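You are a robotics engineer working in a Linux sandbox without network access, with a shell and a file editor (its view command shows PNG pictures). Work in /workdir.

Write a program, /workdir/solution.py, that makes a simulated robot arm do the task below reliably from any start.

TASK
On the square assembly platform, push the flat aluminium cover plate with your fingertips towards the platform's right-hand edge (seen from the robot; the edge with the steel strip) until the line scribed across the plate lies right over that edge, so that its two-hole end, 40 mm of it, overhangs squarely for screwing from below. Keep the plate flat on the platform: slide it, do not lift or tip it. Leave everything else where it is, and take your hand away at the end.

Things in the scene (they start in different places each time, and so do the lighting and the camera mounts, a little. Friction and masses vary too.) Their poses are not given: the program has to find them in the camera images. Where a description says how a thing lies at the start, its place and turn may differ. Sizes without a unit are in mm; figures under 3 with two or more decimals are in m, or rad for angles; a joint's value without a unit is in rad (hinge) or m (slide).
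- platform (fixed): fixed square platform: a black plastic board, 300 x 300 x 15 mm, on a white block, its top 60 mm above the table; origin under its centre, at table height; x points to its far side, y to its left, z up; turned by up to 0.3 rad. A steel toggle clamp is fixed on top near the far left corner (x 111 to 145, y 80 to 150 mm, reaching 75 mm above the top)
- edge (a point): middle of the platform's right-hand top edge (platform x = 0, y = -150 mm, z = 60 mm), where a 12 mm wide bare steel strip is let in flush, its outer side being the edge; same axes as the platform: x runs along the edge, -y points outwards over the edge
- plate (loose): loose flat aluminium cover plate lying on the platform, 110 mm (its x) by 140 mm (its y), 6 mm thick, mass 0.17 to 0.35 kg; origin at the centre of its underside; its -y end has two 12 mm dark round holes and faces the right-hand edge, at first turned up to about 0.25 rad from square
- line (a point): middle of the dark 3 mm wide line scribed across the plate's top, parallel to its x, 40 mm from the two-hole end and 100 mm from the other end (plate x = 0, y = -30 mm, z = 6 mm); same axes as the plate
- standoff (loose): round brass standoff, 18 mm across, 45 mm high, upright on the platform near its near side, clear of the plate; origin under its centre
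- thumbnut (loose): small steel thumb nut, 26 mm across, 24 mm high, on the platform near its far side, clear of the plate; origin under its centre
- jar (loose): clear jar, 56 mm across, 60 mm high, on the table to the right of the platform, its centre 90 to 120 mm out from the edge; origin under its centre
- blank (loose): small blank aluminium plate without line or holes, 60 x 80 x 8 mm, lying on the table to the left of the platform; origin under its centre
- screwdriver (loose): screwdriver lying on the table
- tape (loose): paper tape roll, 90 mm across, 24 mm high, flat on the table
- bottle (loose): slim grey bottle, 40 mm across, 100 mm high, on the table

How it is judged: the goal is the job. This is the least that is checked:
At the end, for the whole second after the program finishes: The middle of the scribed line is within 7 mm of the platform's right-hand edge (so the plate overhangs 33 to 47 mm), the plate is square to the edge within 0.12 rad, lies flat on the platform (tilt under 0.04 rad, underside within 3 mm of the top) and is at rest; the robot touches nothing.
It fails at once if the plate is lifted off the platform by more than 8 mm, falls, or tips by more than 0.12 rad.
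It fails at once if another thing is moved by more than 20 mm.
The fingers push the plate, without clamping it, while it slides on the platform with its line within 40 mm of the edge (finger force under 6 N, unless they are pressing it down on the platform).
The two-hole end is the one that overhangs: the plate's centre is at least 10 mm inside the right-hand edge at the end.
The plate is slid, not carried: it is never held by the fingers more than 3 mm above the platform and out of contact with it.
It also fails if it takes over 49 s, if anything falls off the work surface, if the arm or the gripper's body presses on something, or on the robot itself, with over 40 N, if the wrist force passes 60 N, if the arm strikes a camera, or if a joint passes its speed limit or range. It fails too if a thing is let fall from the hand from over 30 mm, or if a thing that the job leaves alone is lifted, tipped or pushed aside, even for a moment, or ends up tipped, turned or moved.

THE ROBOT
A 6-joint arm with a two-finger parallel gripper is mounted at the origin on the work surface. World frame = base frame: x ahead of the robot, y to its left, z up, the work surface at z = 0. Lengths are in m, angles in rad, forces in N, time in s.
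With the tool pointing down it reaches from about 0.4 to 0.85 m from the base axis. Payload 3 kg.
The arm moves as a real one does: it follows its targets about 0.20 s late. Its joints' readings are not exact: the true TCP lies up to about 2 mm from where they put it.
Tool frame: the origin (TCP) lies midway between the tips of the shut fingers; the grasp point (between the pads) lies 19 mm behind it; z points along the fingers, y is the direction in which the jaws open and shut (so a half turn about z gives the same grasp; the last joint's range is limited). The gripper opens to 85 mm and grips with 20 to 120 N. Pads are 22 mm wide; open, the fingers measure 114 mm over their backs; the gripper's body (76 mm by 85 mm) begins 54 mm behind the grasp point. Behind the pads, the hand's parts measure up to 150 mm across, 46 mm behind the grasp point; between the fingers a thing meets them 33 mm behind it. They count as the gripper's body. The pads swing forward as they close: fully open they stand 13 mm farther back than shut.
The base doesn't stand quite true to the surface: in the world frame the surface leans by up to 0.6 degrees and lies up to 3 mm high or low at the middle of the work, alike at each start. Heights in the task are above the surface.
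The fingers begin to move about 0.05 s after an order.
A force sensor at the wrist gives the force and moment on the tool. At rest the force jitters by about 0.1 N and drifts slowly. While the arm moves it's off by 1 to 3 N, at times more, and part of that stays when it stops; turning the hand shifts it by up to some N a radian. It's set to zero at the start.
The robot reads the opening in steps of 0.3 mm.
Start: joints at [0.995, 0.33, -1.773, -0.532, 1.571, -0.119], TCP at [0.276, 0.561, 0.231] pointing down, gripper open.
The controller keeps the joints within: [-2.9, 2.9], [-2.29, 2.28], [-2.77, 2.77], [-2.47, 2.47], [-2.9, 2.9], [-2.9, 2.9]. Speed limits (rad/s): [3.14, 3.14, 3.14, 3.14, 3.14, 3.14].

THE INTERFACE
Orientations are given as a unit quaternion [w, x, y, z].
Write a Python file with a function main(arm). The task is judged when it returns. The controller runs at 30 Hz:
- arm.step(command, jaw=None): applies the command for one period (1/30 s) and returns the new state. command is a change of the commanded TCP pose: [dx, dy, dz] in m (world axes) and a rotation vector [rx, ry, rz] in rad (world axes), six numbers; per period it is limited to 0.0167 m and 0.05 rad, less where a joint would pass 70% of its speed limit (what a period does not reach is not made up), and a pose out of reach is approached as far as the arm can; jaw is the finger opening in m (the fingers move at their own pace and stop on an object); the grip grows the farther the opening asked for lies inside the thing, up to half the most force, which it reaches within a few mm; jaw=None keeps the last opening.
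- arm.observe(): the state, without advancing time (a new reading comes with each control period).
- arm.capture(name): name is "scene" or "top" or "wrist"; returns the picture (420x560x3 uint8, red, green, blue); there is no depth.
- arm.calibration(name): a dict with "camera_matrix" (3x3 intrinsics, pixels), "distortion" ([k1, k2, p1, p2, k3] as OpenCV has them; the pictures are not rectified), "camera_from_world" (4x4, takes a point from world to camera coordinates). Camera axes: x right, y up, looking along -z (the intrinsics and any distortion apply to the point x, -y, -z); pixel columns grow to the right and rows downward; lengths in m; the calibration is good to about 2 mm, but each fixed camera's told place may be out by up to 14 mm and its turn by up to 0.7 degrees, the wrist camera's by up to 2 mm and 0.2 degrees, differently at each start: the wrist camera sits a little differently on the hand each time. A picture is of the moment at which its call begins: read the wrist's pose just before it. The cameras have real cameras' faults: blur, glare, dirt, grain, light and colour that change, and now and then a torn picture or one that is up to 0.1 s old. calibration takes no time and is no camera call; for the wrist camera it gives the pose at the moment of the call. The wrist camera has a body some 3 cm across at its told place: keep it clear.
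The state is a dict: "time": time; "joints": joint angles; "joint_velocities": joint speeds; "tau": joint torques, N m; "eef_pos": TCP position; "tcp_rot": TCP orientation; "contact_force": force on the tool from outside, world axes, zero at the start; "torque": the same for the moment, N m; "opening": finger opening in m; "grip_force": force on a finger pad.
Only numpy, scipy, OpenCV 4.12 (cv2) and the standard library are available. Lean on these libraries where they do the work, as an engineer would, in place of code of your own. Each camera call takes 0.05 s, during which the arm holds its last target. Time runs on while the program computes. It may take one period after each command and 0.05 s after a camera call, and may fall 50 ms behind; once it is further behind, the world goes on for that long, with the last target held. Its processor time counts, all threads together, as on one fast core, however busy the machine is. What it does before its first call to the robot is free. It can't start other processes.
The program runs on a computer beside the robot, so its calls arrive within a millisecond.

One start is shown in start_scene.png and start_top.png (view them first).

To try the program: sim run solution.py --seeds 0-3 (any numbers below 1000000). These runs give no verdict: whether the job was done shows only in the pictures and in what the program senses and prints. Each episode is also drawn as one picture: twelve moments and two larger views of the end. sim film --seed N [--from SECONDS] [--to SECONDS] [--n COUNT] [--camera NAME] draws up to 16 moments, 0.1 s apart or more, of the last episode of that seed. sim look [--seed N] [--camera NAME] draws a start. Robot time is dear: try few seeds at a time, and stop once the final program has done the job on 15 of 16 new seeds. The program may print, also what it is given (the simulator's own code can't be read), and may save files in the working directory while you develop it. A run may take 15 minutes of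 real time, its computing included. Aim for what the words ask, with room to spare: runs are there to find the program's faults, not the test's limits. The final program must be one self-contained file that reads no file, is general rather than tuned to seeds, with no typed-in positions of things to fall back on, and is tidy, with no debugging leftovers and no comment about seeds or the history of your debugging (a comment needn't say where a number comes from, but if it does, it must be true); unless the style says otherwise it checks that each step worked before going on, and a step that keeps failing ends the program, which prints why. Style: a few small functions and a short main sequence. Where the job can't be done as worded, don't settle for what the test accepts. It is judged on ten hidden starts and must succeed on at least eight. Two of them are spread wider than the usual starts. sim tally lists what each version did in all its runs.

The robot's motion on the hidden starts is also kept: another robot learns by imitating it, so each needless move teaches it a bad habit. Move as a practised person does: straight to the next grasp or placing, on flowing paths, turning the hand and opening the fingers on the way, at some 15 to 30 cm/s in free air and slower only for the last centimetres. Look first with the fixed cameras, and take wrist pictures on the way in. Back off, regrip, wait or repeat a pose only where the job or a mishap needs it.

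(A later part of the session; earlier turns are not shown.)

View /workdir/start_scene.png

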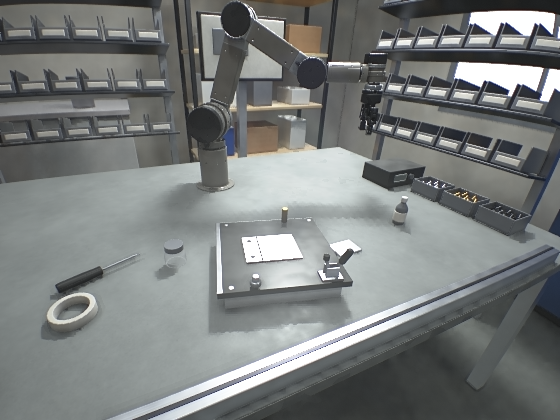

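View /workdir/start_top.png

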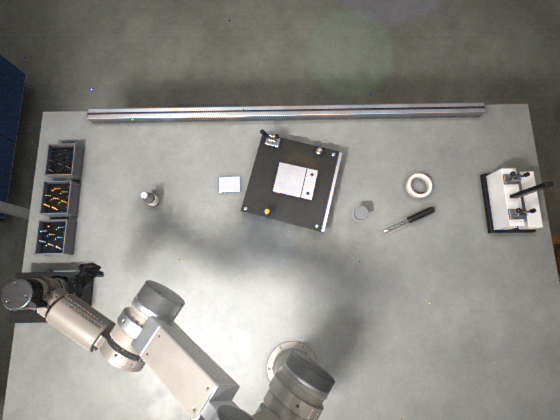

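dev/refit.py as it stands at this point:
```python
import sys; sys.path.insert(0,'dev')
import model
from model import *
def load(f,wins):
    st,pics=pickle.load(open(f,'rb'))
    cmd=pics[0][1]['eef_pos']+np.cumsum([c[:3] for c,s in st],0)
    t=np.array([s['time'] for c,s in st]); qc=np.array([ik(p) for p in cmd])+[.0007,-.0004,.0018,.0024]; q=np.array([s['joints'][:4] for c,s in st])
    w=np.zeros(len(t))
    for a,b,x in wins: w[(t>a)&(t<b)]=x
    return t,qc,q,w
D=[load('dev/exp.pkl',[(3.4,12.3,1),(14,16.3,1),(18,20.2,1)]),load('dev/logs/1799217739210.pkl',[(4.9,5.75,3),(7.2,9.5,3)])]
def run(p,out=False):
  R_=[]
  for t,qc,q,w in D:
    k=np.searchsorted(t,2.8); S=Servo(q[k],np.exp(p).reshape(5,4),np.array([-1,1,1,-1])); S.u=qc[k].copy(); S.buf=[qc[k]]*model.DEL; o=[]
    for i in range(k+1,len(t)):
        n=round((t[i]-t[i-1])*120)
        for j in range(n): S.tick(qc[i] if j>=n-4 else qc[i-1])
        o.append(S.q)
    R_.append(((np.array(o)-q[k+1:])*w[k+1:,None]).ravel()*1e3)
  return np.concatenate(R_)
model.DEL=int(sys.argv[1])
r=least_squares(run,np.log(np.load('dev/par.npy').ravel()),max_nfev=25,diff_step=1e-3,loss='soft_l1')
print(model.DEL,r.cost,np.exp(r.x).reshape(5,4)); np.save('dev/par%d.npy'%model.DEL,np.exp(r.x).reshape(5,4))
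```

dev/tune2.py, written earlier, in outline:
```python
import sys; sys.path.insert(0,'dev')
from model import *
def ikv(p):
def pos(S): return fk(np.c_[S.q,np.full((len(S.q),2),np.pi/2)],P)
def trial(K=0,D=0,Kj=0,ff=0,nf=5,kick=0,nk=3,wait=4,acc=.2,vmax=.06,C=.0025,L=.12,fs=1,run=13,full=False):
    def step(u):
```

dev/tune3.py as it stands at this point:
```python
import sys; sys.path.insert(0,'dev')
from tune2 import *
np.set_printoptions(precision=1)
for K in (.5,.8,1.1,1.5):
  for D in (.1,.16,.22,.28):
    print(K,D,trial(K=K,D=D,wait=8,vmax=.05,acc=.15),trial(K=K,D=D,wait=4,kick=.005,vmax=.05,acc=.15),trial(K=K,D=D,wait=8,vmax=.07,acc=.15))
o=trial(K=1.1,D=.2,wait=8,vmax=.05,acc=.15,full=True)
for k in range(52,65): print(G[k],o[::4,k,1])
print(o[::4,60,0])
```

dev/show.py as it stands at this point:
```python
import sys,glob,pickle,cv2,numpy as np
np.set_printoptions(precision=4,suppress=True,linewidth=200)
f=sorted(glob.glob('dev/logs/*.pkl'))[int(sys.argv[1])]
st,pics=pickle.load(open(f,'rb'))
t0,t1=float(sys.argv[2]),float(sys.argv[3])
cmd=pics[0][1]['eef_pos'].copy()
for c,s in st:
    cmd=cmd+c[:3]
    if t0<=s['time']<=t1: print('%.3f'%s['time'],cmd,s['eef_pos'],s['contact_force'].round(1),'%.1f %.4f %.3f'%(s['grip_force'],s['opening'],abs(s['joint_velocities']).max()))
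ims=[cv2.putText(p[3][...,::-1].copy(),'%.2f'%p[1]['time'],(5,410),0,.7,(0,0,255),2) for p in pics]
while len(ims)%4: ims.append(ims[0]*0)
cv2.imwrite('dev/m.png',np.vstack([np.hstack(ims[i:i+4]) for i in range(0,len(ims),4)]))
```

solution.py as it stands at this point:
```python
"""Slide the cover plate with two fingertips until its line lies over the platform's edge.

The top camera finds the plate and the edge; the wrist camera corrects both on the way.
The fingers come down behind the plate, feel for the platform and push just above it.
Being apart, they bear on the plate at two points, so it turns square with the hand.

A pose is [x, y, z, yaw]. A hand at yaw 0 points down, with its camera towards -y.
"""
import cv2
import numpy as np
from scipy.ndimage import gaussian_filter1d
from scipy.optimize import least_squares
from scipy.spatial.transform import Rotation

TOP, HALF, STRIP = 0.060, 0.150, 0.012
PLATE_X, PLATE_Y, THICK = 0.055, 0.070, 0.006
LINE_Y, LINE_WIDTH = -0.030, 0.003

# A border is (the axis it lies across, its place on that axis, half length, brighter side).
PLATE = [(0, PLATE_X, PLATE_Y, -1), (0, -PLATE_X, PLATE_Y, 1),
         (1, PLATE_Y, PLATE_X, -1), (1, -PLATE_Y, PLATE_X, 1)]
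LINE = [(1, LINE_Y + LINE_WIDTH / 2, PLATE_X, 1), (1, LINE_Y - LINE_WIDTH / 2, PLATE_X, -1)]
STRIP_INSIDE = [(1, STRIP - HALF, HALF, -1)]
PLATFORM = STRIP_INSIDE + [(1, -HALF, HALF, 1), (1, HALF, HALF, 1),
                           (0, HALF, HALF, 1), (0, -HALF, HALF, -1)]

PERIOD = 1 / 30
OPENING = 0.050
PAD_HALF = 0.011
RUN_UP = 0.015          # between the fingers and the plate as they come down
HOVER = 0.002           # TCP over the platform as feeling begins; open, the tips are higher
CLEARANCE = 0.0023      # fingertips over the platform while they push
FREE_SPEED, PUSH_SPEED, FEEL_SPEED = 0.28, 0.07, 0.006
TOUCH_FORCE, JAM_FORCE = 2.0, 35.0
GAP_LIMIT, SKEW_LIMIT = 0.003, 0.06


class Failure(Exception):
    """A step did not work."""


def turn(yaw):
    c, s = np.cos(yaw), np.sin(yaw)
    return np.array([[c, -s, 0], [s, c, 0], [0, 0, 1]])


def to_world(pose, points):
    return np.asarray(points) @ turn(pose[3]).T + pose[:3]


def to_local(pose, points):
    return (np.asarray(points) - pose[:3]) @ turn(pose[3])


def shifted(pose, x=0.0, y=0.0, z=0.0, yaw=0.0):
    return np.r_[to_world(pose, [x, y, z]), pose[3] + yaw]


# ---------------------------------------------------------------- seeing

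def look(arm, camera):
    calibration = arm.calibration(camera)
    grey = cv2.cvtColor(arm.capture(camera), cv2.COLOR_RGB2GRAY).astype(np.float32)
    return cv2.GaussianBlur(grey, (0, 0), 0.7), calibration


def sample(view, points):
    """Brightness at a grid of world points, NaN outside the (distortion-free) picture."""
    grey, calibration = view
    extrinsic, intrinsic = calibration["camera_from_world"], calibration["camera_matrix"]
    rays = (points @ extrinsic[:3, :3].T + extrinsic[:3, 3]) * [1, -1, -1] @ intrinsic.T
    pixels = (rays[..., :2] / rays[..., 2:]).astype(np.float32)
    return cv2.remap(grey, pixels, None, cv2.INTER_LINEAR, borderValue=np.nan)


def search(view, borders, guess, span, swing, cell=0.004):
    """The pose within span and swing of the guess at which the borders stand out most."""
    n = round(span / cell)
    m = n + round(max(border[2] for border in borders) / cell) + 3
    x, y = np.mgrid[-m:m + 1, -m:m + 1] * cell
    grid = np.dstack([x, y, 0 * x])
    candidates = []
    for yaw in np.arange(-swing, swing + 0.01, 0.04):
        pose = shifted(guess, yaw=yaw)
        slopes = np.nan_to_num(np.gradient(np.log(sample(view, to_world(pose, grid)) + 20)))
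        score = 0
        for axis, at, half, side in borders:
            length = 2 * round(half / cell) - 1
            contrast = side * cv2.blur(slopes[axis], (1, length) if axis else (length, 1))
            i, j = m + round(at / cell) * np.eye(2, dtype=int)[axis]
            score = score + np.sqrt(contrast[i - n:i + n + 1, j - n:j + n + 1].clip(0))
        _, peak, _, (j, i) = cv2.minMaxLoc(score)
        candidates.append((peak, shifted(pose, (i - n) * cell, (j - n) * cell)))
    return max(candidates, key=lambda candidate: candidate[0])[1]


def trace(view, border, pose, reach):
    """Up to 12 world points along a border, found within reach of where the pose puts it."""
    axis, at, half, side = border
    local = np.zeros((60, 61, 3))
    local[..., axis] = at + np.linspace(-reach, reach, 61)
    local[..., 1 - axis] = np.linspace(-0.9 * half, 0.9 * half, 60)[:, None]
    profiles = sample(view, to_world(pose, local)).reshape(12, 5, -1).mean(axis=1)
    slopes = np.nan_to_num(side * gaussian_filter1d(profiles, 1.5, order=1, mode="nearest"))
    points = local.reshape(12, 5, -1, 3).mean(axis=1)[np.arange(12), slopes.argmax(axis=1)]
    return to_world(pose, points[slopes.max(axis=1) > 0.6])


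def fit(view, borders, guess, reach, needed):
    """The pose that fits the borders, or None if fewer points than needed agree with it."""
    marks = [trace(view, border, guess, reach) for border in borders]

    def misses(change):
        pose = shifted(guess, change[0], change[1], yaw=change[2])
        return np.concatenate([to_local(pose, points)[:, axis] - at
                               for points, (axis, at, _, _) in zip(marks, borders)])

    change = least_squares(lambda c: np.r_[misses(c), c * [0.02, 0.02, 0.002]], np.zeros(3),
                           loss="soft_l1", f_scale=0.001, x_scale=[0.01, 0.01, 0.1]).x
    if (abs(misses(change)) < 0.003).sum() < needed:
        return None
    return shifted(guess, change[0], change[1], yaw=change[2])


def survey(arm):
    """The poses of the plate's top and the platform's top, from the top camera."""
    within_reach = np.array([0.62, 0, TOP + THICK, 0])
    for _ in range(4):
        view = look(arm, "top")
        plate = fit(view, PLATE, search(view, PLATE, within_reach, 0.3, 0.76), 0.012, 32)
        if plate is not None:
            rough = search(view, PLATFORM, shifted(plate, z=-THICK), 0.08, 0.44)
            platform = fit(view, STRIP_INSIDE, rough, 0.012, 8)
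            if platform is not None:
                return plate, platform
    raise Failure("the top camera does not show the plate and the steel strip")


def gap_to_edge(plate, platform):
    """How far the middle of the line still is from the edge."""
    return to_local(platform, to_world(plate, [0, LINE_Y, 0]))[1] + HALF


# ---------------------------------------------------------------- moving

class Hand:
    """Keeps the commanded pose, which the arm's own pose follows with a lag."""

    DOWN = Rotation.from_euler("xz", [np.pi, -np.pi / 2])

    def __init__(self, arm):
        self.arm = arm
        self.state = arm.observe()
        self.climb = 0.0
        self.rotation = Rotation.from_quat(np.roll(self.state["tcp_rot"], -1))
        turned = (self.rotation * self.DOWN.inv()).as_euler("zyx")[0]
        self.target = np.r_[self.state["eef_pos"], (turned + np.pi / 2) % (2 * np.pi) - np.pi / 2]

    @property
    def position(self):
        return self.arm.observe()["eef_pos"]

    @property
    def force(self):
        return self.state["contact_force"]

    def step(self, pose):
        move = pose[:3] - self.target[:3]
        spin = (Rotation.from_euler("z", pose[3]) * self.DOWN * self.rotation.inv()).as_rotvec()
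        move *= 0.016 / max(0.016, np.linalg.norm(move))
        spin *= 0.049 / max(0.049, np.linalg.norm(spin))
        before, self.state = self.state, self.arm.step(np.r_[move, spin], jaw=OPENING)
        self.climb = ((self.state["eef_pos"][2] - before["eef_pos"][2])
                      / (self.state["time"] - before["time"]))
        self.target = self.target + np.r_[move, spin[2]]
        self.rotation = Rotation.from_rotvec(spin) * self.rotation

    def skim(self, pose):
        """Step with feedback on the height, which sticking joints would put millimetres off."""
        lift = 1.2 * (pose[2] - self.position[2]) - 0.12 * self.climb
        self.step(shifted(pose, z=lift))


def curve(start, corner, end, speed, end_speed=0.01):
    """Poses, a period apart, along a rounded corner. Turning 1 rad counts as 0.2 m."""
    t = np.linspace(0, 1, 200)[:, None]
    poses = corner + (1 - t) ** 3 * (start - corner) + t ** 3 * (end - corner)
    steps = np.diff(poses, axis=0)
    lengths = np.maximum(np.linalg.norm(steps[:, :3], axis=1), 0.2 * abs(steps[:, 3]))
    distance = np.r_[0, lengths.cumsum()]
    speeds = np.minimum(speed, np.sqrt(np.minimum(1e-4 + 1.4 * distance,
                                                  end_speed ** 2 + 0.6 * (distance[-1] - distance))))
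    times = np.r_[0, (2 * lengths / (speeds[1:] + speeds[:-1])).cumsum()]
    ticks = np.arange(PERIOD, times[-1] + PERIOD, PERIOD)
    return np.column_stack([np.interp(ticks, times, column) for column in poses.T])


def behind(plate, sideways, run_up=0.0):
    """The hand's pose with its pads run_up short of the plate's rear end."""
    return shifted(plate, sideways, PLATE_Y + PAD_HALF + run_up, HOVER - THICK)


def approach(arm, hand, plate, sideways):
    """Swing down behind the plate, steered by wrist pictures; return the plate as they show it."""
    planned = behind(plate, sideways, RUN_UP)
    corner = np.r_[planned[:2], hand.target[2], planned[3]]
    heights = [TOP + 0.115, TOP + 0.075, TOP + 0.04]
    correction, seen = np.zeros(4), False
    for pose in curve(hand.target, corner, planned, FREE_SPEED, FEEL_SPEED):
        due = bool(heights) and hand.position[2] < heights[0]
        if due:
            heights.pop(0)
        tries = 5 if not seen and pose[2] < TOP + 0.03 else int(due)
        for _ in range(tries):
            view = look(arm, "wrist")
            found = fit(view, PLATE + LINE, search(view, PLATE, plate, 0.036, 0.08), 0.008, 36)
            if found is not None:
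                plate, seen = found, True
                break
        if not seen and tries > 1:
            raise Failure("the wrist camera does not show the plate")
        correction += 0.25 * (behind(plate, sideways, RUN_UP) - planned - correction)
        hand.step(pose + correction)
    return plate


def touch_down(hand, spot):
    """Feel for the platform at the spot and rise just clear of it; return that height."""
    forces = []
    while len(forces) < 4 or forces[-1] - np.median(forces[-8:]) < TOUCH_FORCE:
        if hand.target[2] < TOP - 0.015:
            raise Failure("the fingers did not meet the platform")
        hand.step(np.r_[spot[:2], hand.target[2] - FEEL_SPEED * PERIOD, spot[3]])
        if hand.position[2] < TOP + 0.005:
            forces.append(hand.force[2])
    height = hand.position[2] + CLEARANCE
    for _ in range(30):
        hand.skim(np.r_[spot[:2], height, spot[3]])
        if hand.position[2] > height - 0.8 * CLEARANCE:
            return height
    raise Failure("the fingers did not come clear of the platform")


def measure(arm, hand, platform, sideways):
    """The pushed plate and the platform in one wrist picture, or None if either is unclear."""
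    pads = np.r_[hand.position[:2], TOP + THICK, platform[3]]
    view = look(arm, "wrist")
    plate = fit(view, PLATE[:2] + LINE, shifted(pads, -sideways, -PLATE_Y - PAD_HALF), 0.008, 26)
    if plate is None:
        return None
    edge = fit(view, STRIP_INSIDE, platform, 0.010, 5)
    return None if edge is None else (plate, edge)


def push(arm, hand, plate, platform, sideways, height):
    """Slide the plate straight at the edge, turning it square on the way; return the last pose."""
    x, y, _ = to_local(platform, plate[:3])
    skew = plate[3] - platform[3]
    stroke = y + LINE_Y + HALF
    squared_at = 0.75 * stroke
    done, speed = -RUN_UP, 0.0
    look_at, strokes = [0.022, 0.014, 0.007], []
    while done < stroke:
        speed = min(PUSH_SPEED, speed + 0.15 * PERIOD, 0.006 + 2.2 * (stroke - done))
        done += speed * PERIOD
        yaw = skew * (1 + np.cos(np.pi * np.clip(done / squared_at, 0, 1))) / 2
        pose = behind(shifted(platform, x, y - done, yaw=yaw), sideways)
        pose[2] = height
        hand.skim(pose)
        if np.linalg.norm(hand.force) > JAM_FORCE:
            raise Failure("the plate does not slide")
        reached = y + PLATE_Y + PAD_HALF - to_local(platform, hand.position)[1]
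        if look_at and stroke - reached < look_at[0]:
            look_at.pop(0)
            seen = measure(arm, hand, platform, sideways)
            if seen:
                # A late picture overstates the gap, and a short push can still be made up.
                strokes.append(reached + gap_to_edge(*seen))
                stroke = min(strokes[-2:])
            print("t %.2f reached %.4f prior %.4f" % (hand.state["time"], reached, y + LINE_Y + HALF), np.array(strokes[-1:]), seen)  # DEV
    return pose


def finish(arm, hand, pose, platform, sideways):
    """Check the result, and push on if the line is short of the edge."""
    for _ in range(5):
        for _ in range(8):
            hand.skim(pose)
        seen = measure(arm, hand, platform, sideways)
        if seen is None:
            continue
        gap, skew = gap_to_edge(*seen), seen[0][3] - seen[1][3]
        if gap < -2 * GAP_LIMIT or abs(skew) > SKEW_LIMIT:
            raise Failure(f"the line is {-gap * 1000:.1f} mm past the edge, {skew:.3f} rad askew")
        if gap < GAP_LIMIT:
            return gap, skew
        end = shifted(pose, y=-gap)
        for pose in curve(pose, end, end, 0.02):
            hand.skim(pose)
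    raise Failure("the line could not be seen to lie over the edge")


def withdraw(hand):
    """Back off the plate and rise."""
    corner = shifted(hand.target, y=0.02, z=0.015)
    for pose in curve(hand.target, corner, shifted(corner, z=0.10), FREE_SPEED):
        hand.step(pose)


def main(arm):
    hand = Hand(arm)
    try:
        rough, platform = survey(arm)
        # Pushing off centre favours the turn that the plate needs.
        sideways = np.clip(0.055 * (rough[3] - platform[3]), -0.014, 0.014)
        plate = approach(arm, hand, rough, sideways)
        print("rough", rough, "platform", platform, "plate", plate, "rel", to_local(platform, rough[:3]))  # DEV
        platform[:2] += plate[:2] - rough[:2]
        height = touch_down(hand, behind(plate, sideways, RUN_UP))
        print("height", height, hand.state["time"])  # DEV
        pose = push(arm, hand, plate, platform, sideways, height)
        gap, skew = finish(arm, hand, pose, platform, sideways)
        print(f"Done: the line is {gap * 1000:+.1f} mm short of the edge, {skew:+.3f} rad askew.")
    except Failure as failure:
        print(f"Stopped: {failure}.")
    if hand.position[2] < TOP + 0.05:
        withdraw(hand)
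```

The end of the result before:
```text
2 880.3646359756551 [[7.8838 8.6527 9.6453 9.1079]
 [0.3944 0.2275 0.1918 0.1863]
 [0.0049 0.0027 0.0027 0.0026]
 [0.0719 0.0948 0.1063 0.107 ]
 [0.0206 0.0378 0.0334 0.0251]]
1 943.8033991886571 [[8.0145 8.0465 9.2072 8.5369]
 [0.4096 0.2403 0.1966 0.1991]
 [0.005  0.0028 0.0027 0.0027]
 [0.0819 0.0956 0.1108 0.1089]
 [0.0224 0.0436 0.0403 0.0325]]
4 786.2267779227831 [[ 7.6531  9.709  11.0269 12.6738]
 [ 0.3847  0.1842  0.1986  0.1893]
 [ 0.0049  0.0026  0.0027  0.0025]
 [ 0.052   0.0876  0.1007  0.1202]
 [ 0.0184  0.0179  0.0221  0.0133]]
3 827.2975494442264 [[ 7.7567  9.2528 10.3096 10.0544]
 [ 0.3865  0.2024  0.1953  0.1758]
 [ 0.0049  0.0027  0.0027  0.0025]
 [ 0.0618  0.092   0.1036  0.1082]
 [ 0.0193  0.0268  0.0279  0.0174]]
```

```bash
cd /workdir; for d in 5 6; do OMP_NUM_THREADS=1 python dev/refit.py $d & done; wait; cat > dev/tune3.py <<'E'
import sys; sys.path.insert(0,'dev')
import tune2,model
from tune2 import *
np.set_printoptions(precision=1)
model.DEL=4; tune2.par0=np.load('dev/par4.npy')
for K in (.4,.7,1.,1.3):
  for D in (0,.05,.1,.15,.2):
    o=trial(K=K,D=D,wait=11,vmax=.06,acc=.12,C=.0018,full=True); z=o[...,1]
    print(K,D,trial(K=K,D=D,wait=11,vmax=.06,acc=.12,C=.0018,run=19),'wiggle %.1f'%abs(np.diff(z,axis=0)).sum(0).mean(),'frac low %.2f high %.2f'%((z[16:].min(0)<.4).mean(),(np.where(o[...,0]>19,z,0).max(0)>3).mean()))
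E
python dev/tune3.py
```

```text
5 756.4457277112172 [[ 7.5044 10.2103 12.218  15.9494]
 [ 0.3493  0.1841  0.2158  0.2064]
 [ 0.0046  0.0026  0.0027  0.0025]
 [ 0.0417  0.0842  0.1006  0.1285]
 [ 0.017   0.0137  0.0211  0.0134]]
6 730.1518820454502 [[ 7.5037 10.4894 12.7584 19.8187]
 [ 0.3666  0.168   0.2154  0.2113]
 [ 0.0048  0.0026  0.0027  0.0025]
 [ 0.0332  0.0776  0.095   0.1323]
 [ 0.0163  0.0046  0.0131  0.0082]]
0.4 0 [-0.4  0.6  5.4  1.2  3.7] wiggle 6.7 frac low 0.33 high 0.51
0.4 0.05 [-0.5  0.3  5.   1.1  3.6] wiggle 6.2 frac low 0.30 high 0.51
0.4 0.1 [-0.6  0.2  4.7  1.1  3.3] wiggle 5.8 frac low 0.30 high 0.50
0.4 0.15 [-0.8  0.2  4.2  1.1  3.2] wiggle 6.0 frac low 0.32 high 0.50
0.4 0.2 [-0.8  0.2  3.8  1.   3. ] wiggle 8.1 frac low 0.36 high 0.46
0.7 0 [0.3 0.8 5.1 1.4 3.4] wiggle 6.7 frac low 0.05 high 0.50
0.7 0.05 [0.1 0.6 5.1 1.3 3.3] wiggle 6.3 frac low 0.19 high 0.50
0.7 0.1 [-0.2  0.5  4.8  1.3  3.1] wiggle 6.1 frac low 0.20 high 0.47
0.7 0.15 [-0.4  0.4  4.4  1.3  3.1] wiggle 6.8 frac low 0.16 high 0.44
0.7 0.2 [-0.3 -0.2  4.   1.2  3. ] wiggle 9.6 frac low 0.16 high 0.44
1.0 0 [0.4 0.7 4.6 1.4 2.9] wiggle 6.3 frac low 0.01 high 0.41
1.0 0.05 [0.4 0.7 5.  1.3 3.1] wiggle 6.4 frac low 0.04 high 0.47
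1.0 0.1 [0.  0.6 4.8 1.3 3. ] wiggle 6.6 frac low 0.13 high 0.47
1.0 0.15 [-0.4 -0.4  4.4  1.3  3. ] wiggle 7.9 frac low 0.15 high 0.44
1.0 0.2 [-0.2 -0.2  4.1  1.2  2.9] wiggle 11.6 frac low 0.14 high 0.45
1.3 0 [-0.5 -0.5  4.2  1.4  2.5] wiggle 6.3 frac low 0.08 high 0.24
1.3 0.05 [0.3 0.3 4.7 1.3 2.9] wiggle 6.9 frac low 0.01 high 0.44
1.3 0.1 [-0.3 -0.3  4.8  1.4  2.9] wiggle 7.4 frac low 0.09 high 0.39
1.3 0.15 [-0.6 -0.6  4.4  1.3  2.9] wiggle 9.2 frac low 0.11 high 0.44
1.3 0.2 [-0.2 -0.2  4.1  1.1  2.9] wiggle 14.4 frac low 0.14 high 0.48
/workdir/dev/model.py:10: RuntimeWarning: overflow encountered in multiply
  w=s.I+s.Tp*e; v=s.kp*(w-np.clip(w,-s.A/2,s.A/2))/s.Tp
/workdir/dev/model.py:11: RuntimeWarning: invalid value encountered in add
  s.v=s.v+(v-s.v)*(1-np.exp(-dt/s.Tv))
/workdir/dev/refit.py:20: RuntimeWarning: overflow encountered in multiply
  R_.append(((np.array(o)-q[k+1:])*w[k+1:,None]).ravel()*1e3)
/workdir/dev/model.py:10: RuntimeWarning: overflow encountered in multiply
  w=s.I+s.Tp*e; v=s.kp*(w-np.clip(w,-s.A/2,s.A/2))/s.Tp
/workdir/dev/model.py:11: RuntimeWarning: invalid value encountered in add
  s.v=s.v+(v-s.v)*(1-np.exp(-dt/s.Tv))
/workdir/dev/model.py:10: RuntimeWarning: overflow encountered in divide
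  w=s.I+s.Tp*e; v=s.kp*(w-np.clip(w,-s.A/2,s.A/2))/s.Tp
```

```bash
cd /workdir; python - <<'E'
s=open('solution.py').read()
a=s.index("PERIOD = "); b=s.index("class Failure")
s=s[:a]+'''PERIOD = 1 / 30
OPENING, PAD_HALF = 0.050, 0.011
RUN_UP = 0.020          # between the fingers and the plate as they come down
CLEARANCE = 0.0018      # fingertips over the platform while they push
HEIGHT_GAIN = 1.1
FREE_SPEED, PUSH_SPEED, FEEL_SPEED = 0.28, 0.07, 0.006
TOUCH_FORCE, JAM_FORCE = 0.4, 35.0
GAP_LIMIT, SKEW_LIMIT = 0.003, 0.06


'''+s[b:]
a=s.index("def gap_to_edge")
s=s[:a]+'''def measure(arm, plate, platform):
    """From a wrist picture: the line's distance short of the edge and the plate's skew, or None."""
    view = look(arm, "wrist")
    plate = fit(view, PLATE[:2] + LINE, plate, 0.008, 26)
    platform = fit(view, STRIP_INSIDE, platform, 0.010, 5)
    if plate is None or platform is None:
        return None
    return to_local(platform, to_world(plate, [0, LINE_Y, 0]))[1] + HALF, plate[3] - platform[3]


# ---------------------------------------------------------------- moving

class Hand:
    """Keeps the commanded pose, which the arm follows with a lag."""

    DOWN = Rotation.from_euler("xz", [np.pi, -np.pi / 2])

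    def __init__(self, arm):
        self.arm = arm
        self.rotation = Rotation.from_quat(np.roll(arm.observe()["tcp_rot"], -1))
        yaw = (self.rotation * self.DOWN.inv()).as_euler("zyx")[0]
        self.target = np.r_[self.position, (yaw + np.pi / 2) % (2 * np.pi) - np.pi / 2]

    @property
    def position(self):
        return self.arm.observe()["eef_pos"]

    def step(self, pose):
        move = pose[:3] - self.target[:3]
        spin = (Rotation.from_euler("z", pose[3]) * self.DOWN * self.rotation.inv()).as_rotvec()
        move *= 0.016 / max(0.016, np.linalg.norm(move))
        spin *= 0.049 / max(0.049, np.linalg.norm(spin))
        self.target = self.target + np.r_[move, spin[2]]
        self.rotation = Rotation.from_rotvec(spin) * self.rotation
        return self.arm.step(np.r_[move, spin], jaw=OPENING)

    def skim(self, pose):
        """Step with feedback on the height, which sticking joints would put millimetres off."""
        state = self.step(shifted(pose, z=HEIGHT_GAIN * (pose[2] - self.position[2])))
        if np.linalg.norm(state["contact_force"]) > JAM_FORCE:
            raise Failure("the fingers are jammed")


def curve(start, corner, end, speed):
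    """Poses, a period apart, along a rounded corner. Turning 1 rad counts as 0.2 m."""
    t = np.linspace(0, 1, 200)[:, None]
    poses = corner + (1 - t) ** 3 * (start - corner) + t ** 3 * (end - corner)
    steps = np.diff(poses, axis=0)
    lengths = np.maximum(np.linalg.norm(steps[:, :3], axis=1), 0.2 * abs(steps[:, 3]))
    gone = np.r_[0, lengths.cumsum()]
    ramps = np.minimum(1.4 * gone, 0.6 * (gone[-1] - gone))
    speeds = np.minimum(speed, np.sqrt(FEEL_SPEED ** 2 + ramps))
    times = np.r_[0, (2 * lengths / (speeds[1:] + speeds[:-1])).cumsum()]
    ticks = np.arange(PERIOD, times[-1] + PERIOD, PERIOD)
    return np.column_stack([np.interp(ticks, times, column) for column in poses.T])


def approach(arm, hand, rough, start):
    """Swing down to the start, moving it with the plate as wrist pictures show that."""
    corner = np.r_[start[:2], hand.target[2], start[3]]
    look_at = [TOP + 0.115, TOP + 0.075, TOP + 0.04]
    plate, seen, correction = rough, False, np.zeros(4)
    for pose in curve(hand.target, corner, start, FREE_SPEED):
        tries = 0
        if not seen and pose[2] < TOP + 0.03:
            tries = 6
        elif look_at and hand.position[2] < look_at[0]:
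            look_at, tries = look_at[1:], 1
        for _ in range(tries):
            view = look(arm, "wrist")
            found = fit(view, PLATE + LINE, search(view, PLATE, plate, 0.036, 0.08), 0.008, 36)
            print("t %.2f z %.3f" % (arm.observe()["time"], hand.position[2]), found)  # DEV
            if found is not None:
                plate, seen = found, True
                break
        if not seen and tries > 1:
            raise Failure("the wrist camera does not show the plate")
        moved = shifted(plate, *to_local(rough, start[:3]), yaw=start[3] - rough[3])
        correction += 0.25 * (moved - start - correction)
        hand.step(pose + correction)
    return plate


def touch_down(hand, spot):
    """Feel for the platform at the spot and rise just clear of it; return that height."""
    while hand.target[2] > TOP - 0.015:
        state = hand.step(np.r_[spot[:2], hand.target[2] - FEEL_SPEED * PERIOD, spot[3]])
        if np.linalg.norm(state["contact_force"]) > JAM_FORCE:
            raise Failure("the hand came down on something")
        if state["grip_force"] > TOUCH_FORCE:
            break
    else:
        raise Failure("the fingers did not meet the platform")
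    height = hand.position[2] + CLEARANCE
    for _ in range(45):
        hand.skim(np.r_[spot[:2], height, spot[3]])
        if hand.position[2] > height - 0.8 * CLEARANCE:
            return height
    raise Failure("the fingers did not come clear of the platform")


class Stroke:
    """The plate's way straight at the edge, turning square within the first three quarters."""

    def __init__(self, plate, platform):
        self.platform = platform
        self.x, self.y, _ = to_local(platform, plate[:3])
        self.skew = plate[3] - platform[3]
        self.length = self.y + LINE_Y + HALF
        self.height = TOP
        # Pushing off centre favours the turn that the plate needs.
        self.contact = [np.clip(0.055 * self.skew, -0.014, 0.014), PLATE_Y + PAD_HALF, 0]

    def plate(self, done):
        share = np.clip(done / (0.75 * self.length), 0, 1)
        yaw = self.skew * (1 + np.cos(np.pi * share)) / 2
        return shifted(self.platform, self.x, self.y - done, THICK, yaw)

    def hand(self, done):
        x, y, _, yaw = shifted(self.plate(done), *self.contact)
        return np.array([x, y, self.height, yaw])

    def reached(self, position):
        """How far a hand at this position has pushed the squared plate."""
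        return self.y + self.contact[1] - to_local(self.platform, position)[1]


def push(arm, hand, stroke):
    """Slide the plate until the wrist camera shows the line over the edge."""
    done, speed, goal = -RUN_UP, 0.0, stroke.length
    look_at, goals = [0.022, 0.014, 0.007], [goal]
    for _ in range(5):
        while done < goal:
            speed = min(PUSH_SPEED, speed + 0.15 * PERIOD, 0.008 + 2.5 * (goal - done))
            done += speed * PERIOD
            hand.skim(stroke.hand(done))
            reached = stroke.reached(hand.position)
            if look_at and goal - reached < look_at[0]:
                look_at.pop(0)
                if seen := measure(arm, stroke.plate(reached), stroke.platform):
                    goals.append(reached + seen[0])
                    goal = np.median(goals)
        print("goals", np.array(goals))  # DEV
        for _ in range(7):
            hand.skim(stroke.hand(done))
        reached = stroke.reached(hand.position)
        if seen := measure(arm, stroke.plate(reached), stroke.platform):
            gap, skew = seen
            if gap < -2 * GAP_LIMIT or abs(skew) > SKEW_LIMIT:
                raise Failure(f"the line is {-gap * 1e3:.1f} mm past the edge, {skew:.3f} rad askew")
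            if gap < GAP_LIMIT:
                return gap, skew
            goal, speed = reached + gap, 0.0
    raise Failure("the line could not be seen to lie over the edge")


def withdraw(hand):
    """Back off the plate and rise."""
    corner = shifted(hand.target, y=0.02, z=0.015)
    for pose in curve(hand.target, corner, shifted(corner, z=0.10), FREE_SPEED):
        hand.step(pose)


def main(arm):
    hand = Hand(arm)
    try:
        rough, platform = survey(arm)
        plate = approach(arm, hand, rough, Stroke(rough, platform).hand(-RUN_UP))
        print("rough", rough, "platform", platform, "rel", to_local(platform, rough[:3]), plate[3] - platform[3])  # DEV
        platform[:2] += plate[:2] - rough[:2]  # the top camera's error is common to both
        stroke = Stroke(plate, platform)
        stroke.height = touch_down(hand, stroke.hand(-RUN_UP))
        print("touch %.4f" % (stroke.height - CLEARANCE))  # DEV
        gap, skew = push(arm, hand, stroke)
        print(f"Done: the line is {gap * 1e3:+.1f} mm short of the edge, {skew:+.3f} rad askew.")
    except Failure as failure:
        print(f"Stopped: {failure}.")
    if hand.position[2] < TOP + 0.05:
        withdraw(hand)
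'''
open('solution.py','w').write(s)
E
cat > dev/summ.py <<'E'
import sys,glob,pickle,cv2,numpy as np
np.set_printoptions(precision=1,suppress=True,linewidth=250)
fs=sorted(glob.glob('dev/logs/*.pkl'))[-int(sys.argv[1]):]
rows=[]
for f in fs:
    st,pics=pickle.load(open(f,'rb'))
    z=np.array([s['eef_pos'][2] for c,s in st])*1e3; g=np.array([s['grip_force'] for c,s in st]); F=np.array([s['contact_force'] for c,s in st]); t=np.array([s['time'] for c,s in st]); xy=np.array([s['eef_pos'][:2] for c,s in st])*1e3
    k=np.argmax(g>.4); e=k+np.argmax(z[k:]>z[k]+8); d=np.linalg.norm(xy-xy[k],axis=1); k1=k+np.argmax(d[k:]>1.5); k2=k+np.argmax(d[k:]>19); e=np.argmax(d*(z<z[k]+6)*(t>t[k]))
    last=(d>d[e]-40)&(t>t[k])&(z<z[k]+8)
    print(f[-10:],'touch t%.1f z%.1f'%(t[k],z[k]),'go %.1f end %.1f'%(t[k1],t[e]),'zmin %.1f | %.1f..%.1f'%(z[k1:e].min()-z[k],z[k2:e].min()-z[k],z[k2:e].max()-z[k]),'Fz touch %.0f push %.0f grip(last40) %.1f'%(F[k:k1,2].max(),F[k1:e+8,2].max(),g[last].max()))
    if len(sys.argv)>2: print('  z',z[k:e+10:3]-z[k]); print('  g',g[k:e+10:3])
    w=[p[3][...,::-1] for p in pics if p[0]=='wrist']
    rows.append(np.hstack([w[0][:260,60:520],w[-2][:260,60:520]]))
    rows[-1]=np.hstack([rows[-1],w[-1][:260,60:520]]) if len(fs)<=4 else rows[-1]
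if len(fs)>4:
    rows+= [rows[0]*0]*(len(rows)%2); rows=[np.hstack(rows[i:i+2]) for i in range(0,len(rows),2)]
cv2.imwrite('dev/m.png',np.vstack(rows))
E
cat solution.py dev/wrap.py > dev/run.py;  sim run dev/run.py --seeds 1-4; python dev/summ.py 4 v
```

View /workdir/dev/m.png

```text
seed 1: ran (9.37 s, 0.11 s of it while the program computed)
  peaks (forces smoothed over 0.04 s; joint_speed as a share of its limit): {'wrist_N': 16.1, 'joint_speed': 0.27}
  printed:
    t 2.48 z 0.162 [ 0.5504 -0.0174  0.066   0.2317]
    t 2.69 z 0.126 [ 0.5502 -0.0178  0.066   0.2223]
    t 2.98 z 0.091 [ 0.5504 -0.0181  0.066   0.2209]
    rough [0.5381 0.0009 0.066  0.2227] platform [0.5437 0.0263 0.06   0.2678] rel [-0.0121 -0.023   0.006 ] -0.046910452434169164
    touch 0.0585
    goals [0.097  0.097  0.0983 0.0995]
    Done: the line is +0.3 mm short of the edge, +0.011 rad askew.
    /workdir/dev/logs/1799217952364.pkl
seed 2: ran (10.31 s, 0.11 s of it while the program computed)
  peaks (forces smoothed over 0.04 s; joint_speed as a share of its limit): {'wrist_N': 17.25, 'joint_speed': 0.34}
  printed:
    t 2.81 z 0.165 [ 0.5689  0.0856  0.066  -0.4714]
    t 3.06 z 0.124 [ 0.5689  0.0857  0.066  -0.4695]
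    t 3.31 z 0.094 [ 0.5688  0.0857  0.066  -0.4699]
    rough [ 0.5834  0.0877  0.066  -0.4666] platform [ 0.58    0.0906  0.06   -0.2488] rel [ 0.004 -0.002  0.006] -0.22106110879030882
    touch 0.0577
    goals [0.118  0.1145 0.1186 0.12  ]
    Done: the line is +0.8 mm short of the edge, +0.003 rad askew.
    /workdir/dev/logs/1799217952201.pkl
seed 3: ran (9.67 s, 0.1 s of it while the program computed)
  peaks (forces smoothed over 0.04 s; joint_speed as a share of its limit): {'wrist_N': 19.62, 'joint_speed': 0.3}
  printed:
    t 2.60 z 0.161 [ 0.5783  0.0198  0.066  -0.1248]
    t 2.82 z 0.125 [ 0.5781  0.0198  0.066  -0.1258]
    t 3.10 z 0.091 [ 0.578   0.0197  0.066  -0.1222]
    rough [ 0.581   0.0124  0.066  -0.1125] platform [0.596  0.0345 0.06   0.0534] rel [-0.0161 -0.0213  0.006 ] -0.1756575372549045
    touch 0.0580
    goals [0.0987 0.1002 0.0988 0.0989]
    Done: the line is -1.2 mm short of the edge, +0.003 rad askew.
    /workdir/dev/logs/1799217951177.pkl
seed 4: ran (9.95 s, 0.18 s of it while the program computed)
  peaks (forces smoothed over 0.04 s; joint_speed as a share of its limit): {'wrist_N': 18.84, 'joint_speed': 0.3}
  printed:
    t 2.88 z 0.162 [ 0.5761 -0.057   0.066  -0.4158]
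    t 3.13 z 0.121 [ 0.5759 -0.0569  0.066  -0.4152]
    t 3.35 z 0.093 [ 0.5758 -0.0569  0.066  -0.4143]
    rough [ 0.5645 -0.0545  0.066  -0.4214] platform [ 0.5712 -0.0297  0.06   -0.2621] rel [ 0.     -0.0257  0.006 ] -0.1522267093438267
    touch 0.0579
    goals [0.0943 0.0918 0.0946]
    Done: the line is +1.0 mm short of the edge, -0.011 rad askew.
    /workdir/dev/logs/1799217950541.pkl
seed 1 drawn, picture: /workdir/pics/film_9_1.png
seed 2 drawn, picture: /workdir/pics/film_9_2.png
seed 3 drawn, picture: /workdir/pics/film_9_3.png
seed 4 drawn, picture: /workdir/pics/film_9_4.png
4 run
950541.pkl touch t4.3 z57.9 go 5.0 end 7.6 zmin 1.9 | 1.9..2.2 Fz touch 15 push 1 grip(last40) 0.4
  z [ 0.  -0.  -0.   0.2  0.6  1.8  2.3  2.3  2.3  3.   2.5  1.9  2.   2.1  2.2  2.2  2.2  2.2  2.2  2.2  2.1  2.1  2.1  2.1  2.1  2.1  2.1  2.1  2.1  2.1  2.1  2.3  5.   8.9]
  g [3.9 7.1 7.2 0.  0.  0.  0.  0.  0.  0.  0.  0.6 0.3 0.2 0.3 0.3 0.4 0.4 0.4 0.4 0.4 0.4 0.4 0.4 0.4 0.4 0.4 0.4 0.4 0.4 0.4 0.1 0.  0. ]
951177.pkl touch t4.0 z58.0 go 4.8 end 7.4 zmin 0.7 | 1.9..2.6 Fz touch 15 push 1 grip(last40) 0.3
  z [ 0.  -0.  -0.   0.2  1.1  2.1  2.3  2.2  1.2  0.9  1.7  2.1  2.2  2.   1.9  2.   2.   2.   2.   2.   2.   2.   2.1  2.1  2.1  2.1  2.1  2.1  2.1  2.1  2.1  2.1  2.6  6.9 15.9 31.6]
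  g [4.4 7.6 7.7 0.  0.  0.  0.  0.  0.  0.  0.  0.  0.3 0.3 0.3 0.3 0.3 0.3 0.3 0.3 0.3 0.3 0.3 0.3 0.3 0.3 0.3 0.3 0.3 0.3 0.3 0.3 0.2 0.  0.  0. ]
952201.pkl touch t4.3 z57.7 go 5.0 end 7.9 zmin 0.5 | 1.9..2.2 Fz touch 13 push 2 grip(last40) 0.4
  z [ 0.  -0.  -0.   0.2  0.3  1.6  2.4  1.8  0.7  1.   2.4  2.3  1.9  1.9  2.   2.1  2.1  2.1  2.1  2.1  2.1  2.1  2.1  2.1  2.1  2.1  2.1  2.1  2.1  2.1  2.1  2.1  2.1  2.1  2.1  2.3  4.7  8.1]
  g [3.2 6.3 6.4 0.  0.  0.  0.  0.  0.  0.  0.  0.  0.1 0.3 0.3 0.3 0.3 0.4 0.4 0.4 0.4 0.4 0.4 0.4 0.4 0.4 0.4 0.4 0.4 0.4 0.4 0.4 0.4 0.4 0.4 0.1 0.  0. ]
952364.pkl touch t3.8 z58.5 go 4.3 end 7.0 zmin 1.8 | 3.0..3.8 Fz touch 12 push 18 grip(last40) 6.6
  z [ 0.  -0.   0.3  0.8  1.8  2.   2.   2.   1.9  2.6  3.8  3.2  3.   3.2  3.1  3.1  3.1  3.1  3.1  3.1  3.1  3.1  3.1  3.1  3.1  3.1  3.1  3.1  3.1  3.1  3.1  2.8  4.8]
  g [0.7 5.9 0.  0.  0.  0.  0.  0.  0.  0.  0.1 5.  6.4 4.2 5.2 5.2 5.2 5.2 5.1 5.1 5.1 5.  5.  5.  5.  5.  5.  4.9 4.9 4.9 5.  6.6 0. ]
```

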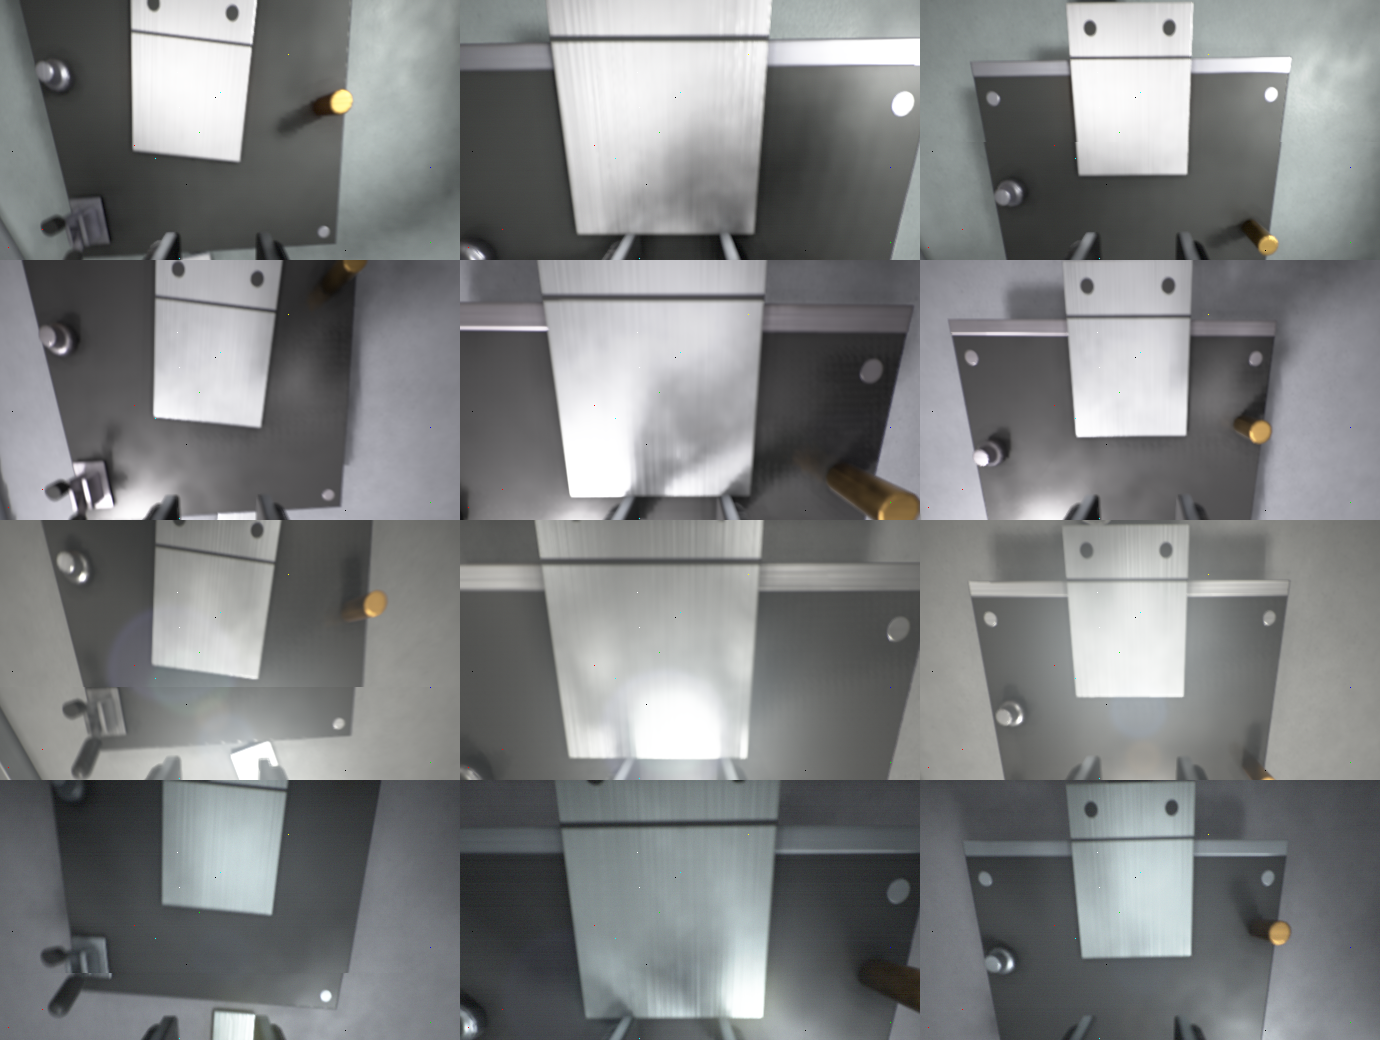

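```bash
cd /workdir; cat > dev/tune4.py <<'E'
import sys; sys.path.insert(0,'dev')
import tune2,model
from tune2 import *
np.set_printoptions(precision=2)
model.DEL=4; par=np.load('dev/par4.npy')
def trial(K=1.1,C=.0018,rad=0,acc=.15,vmax=.07,L=.12,run=.02,Kd=None,fing=0,th=0,D=0):
    n=len(G); p=np.c_[G[:,:2],np.full(n,.066)]; S=Servo(ikv(p),par,np.array([-1,1,-1,-1.]))
    def step(u):
        for _ in range(4): S.tick(u)
        return pos(S)
    for _ in range(30): p[:,2]-=.0002; m=step(ikv(p))
    z0=m[:,2].copy(); zd=z0+C-fing; d=np.c_[np.sin(G[:,2]),-np.cos(G[:,2]),np.zeros(n)]; s=np.zeros(n); v=s*0; out=[]; go=s>1
    ur=p*[1,1,0]; ur/=np.linalg.norm(ur,axis=1)[:,None]; off=ur*rad*np.where((ur*d).sum(1)>th,1,-1)[:,None]; last=m[:,2]
    for i in range(130):
        go|=m[:,2]+fing>z0+.2*C
        v=np.where(go,np.minimum(np.minimum(vmax,v+acc/30),.008+2.5*(L-s)),0); s=np.minimum(L,s+v/30)
        c=p+d*s[:,None]+off; e=zd-m[:,2]; c[:,2]=zd+np.where(e>0,K,Kd or K)*e+.0003-D*(m[:,2]-last)*30; last=m[:,2]
        m=step(ikv(c)); out.append(np.c_[((m-p-off)*d).sum(1),m[:,2]-z0+fing])
    o=np.array(out)*1e3; z=o[...,1]; c=o[...,0]>run*1e3-1
    lo=np.where(o[...,0]>1.5,z,9).min(0); l2=np.where(c,z,9).min(0); hi=np.where(c,z,0).max(0)
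    return 'min %.1f %.1f max %.1f  brush %.2f/%.2f ledge %.2f'%(lo.min(),l2.min(),hi.max(),(lo<0).mean(),(l2<.2).mean(),(hi>3).mean())
for kw in [{},dict(C=.0013),dict(K=1.4),dict(K=1.4,C=.0013),dict(rad=.003),dict(rad=.005),dict(rad=.008),dict(rad=.005,C=.0013),dict(rad=.008,C=.0013),dict(rad=.005,C=.0013,K=1.4),dict(rad=.005,C=.0013,th=-.05),dict(rad=.005,C=.0013,th=-.1),dict(rad=.005,C=.0013,th=.05),
  dict(Kd=2),dict(Kd=2,C=.0013),dict(vmax=.04,C=.0013),dict(vmax=.04,C=.0013,run=.03),dict(fing=.0018),dict(fing=.002,C=.002,K=1.4),dict(fing=.0022,C=.0022,K=1.4,vmax=.05)]: print(kw,trial(**kw))
E
python dev/tune4.py
```

```text
{} min 0.5 0.6 max 4.6  brush 0.00/0.00 ledge 0.45
{'C': 0.0013} min -0.0 -0.0 max 4.2  brush 0.01/0.03 ledge 0.39
{'K': 1.4} min -0.5 -0.5 max 4.7  brush 0.03/0.03 ledge 0.25
{'K': 1.4, 'C': 0.0013} min -0.3 -0.3 max 4.1  brush 0.02/0.03 ledge 0.18
{'rad': 0.003} min 0.2 0.7 max 4.5  brush 0.00/0.00 ledge 0.17
{'rad': 0.005} min 0.5 0.6 max 4.0  brush 0.00/0.00 ledge 0.21
{'rad': 0.008} min -0.4 -0.4 max 4.0  brush 0.06/0.12 ledge 0.15
{'rad': 0.005, 'C': 0.0013} min -0.0 -0.0 max 3.5  brush 0.01/0.12 ledge 0.03
{'rad': 0.008, 'C': 0.0013} min -1.1 -1.1 max 3.6  brush 0.30/0.30 ledge 0.07
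{'rad': 0.005, 'C': 0.0013, 'K': 1.4} min -1.1 -1.1 max 3.9  brush 0.58/0.38 ledge 0.05
{'rad': 0.005, 'C': 0.0013, 'th': -0.05} min -0.0 -0.0 max 3.5  brush 0.01/0.12 ledge 0.03
{'rad': 0.005, 'C': 0.0013, 'th': -0.1} min -0.6 -0.6 max 3.7  brush 0.03/0.12 ledge 0.04
{'rad': 0.005, 'C': 0.0013, 'th': 0.05} min -0.0 -0.0 max 3.5  brush 0.01/0.12 ledge 0.03
{'Kd': 2} min -0.3 -0.3 max 4.4  brush 0.02/0.03 ledge 0.38
{'Kd': 2, 'C': 0.0013} min -1.0 -1.0 max 4.0  brush 0.05/0.08 ledge 0.29
{'vmax': 0.04, 'C': 0.0013} min -0.3 -0.3 max 4.0  brush 0.01/0.02 ledge 0.27
{'vmax': 0.04, 'C': 0.0013, 'run': 0.03} min -0.3 -0.3 max 3.7  brush 0.01/0.02 ledge 0.15
{'fing': 0.0018} min -1.8 0.1 max 4.9  brush 0.46/0.03 ledge 0.27
{'fing': 0.002, 'C': 0.002, 'K': 1.4} min -1.5 -0.1 max 5.2  brush 0.38/0.03 ledge 0.32
{'fing': 0.0022, 'C': 0.0022, 'K': 1.4, 'vmax': 0.05} min -1.3 -0.1 max 5.0  brush 0.31/0.02 ledge 0.38
```

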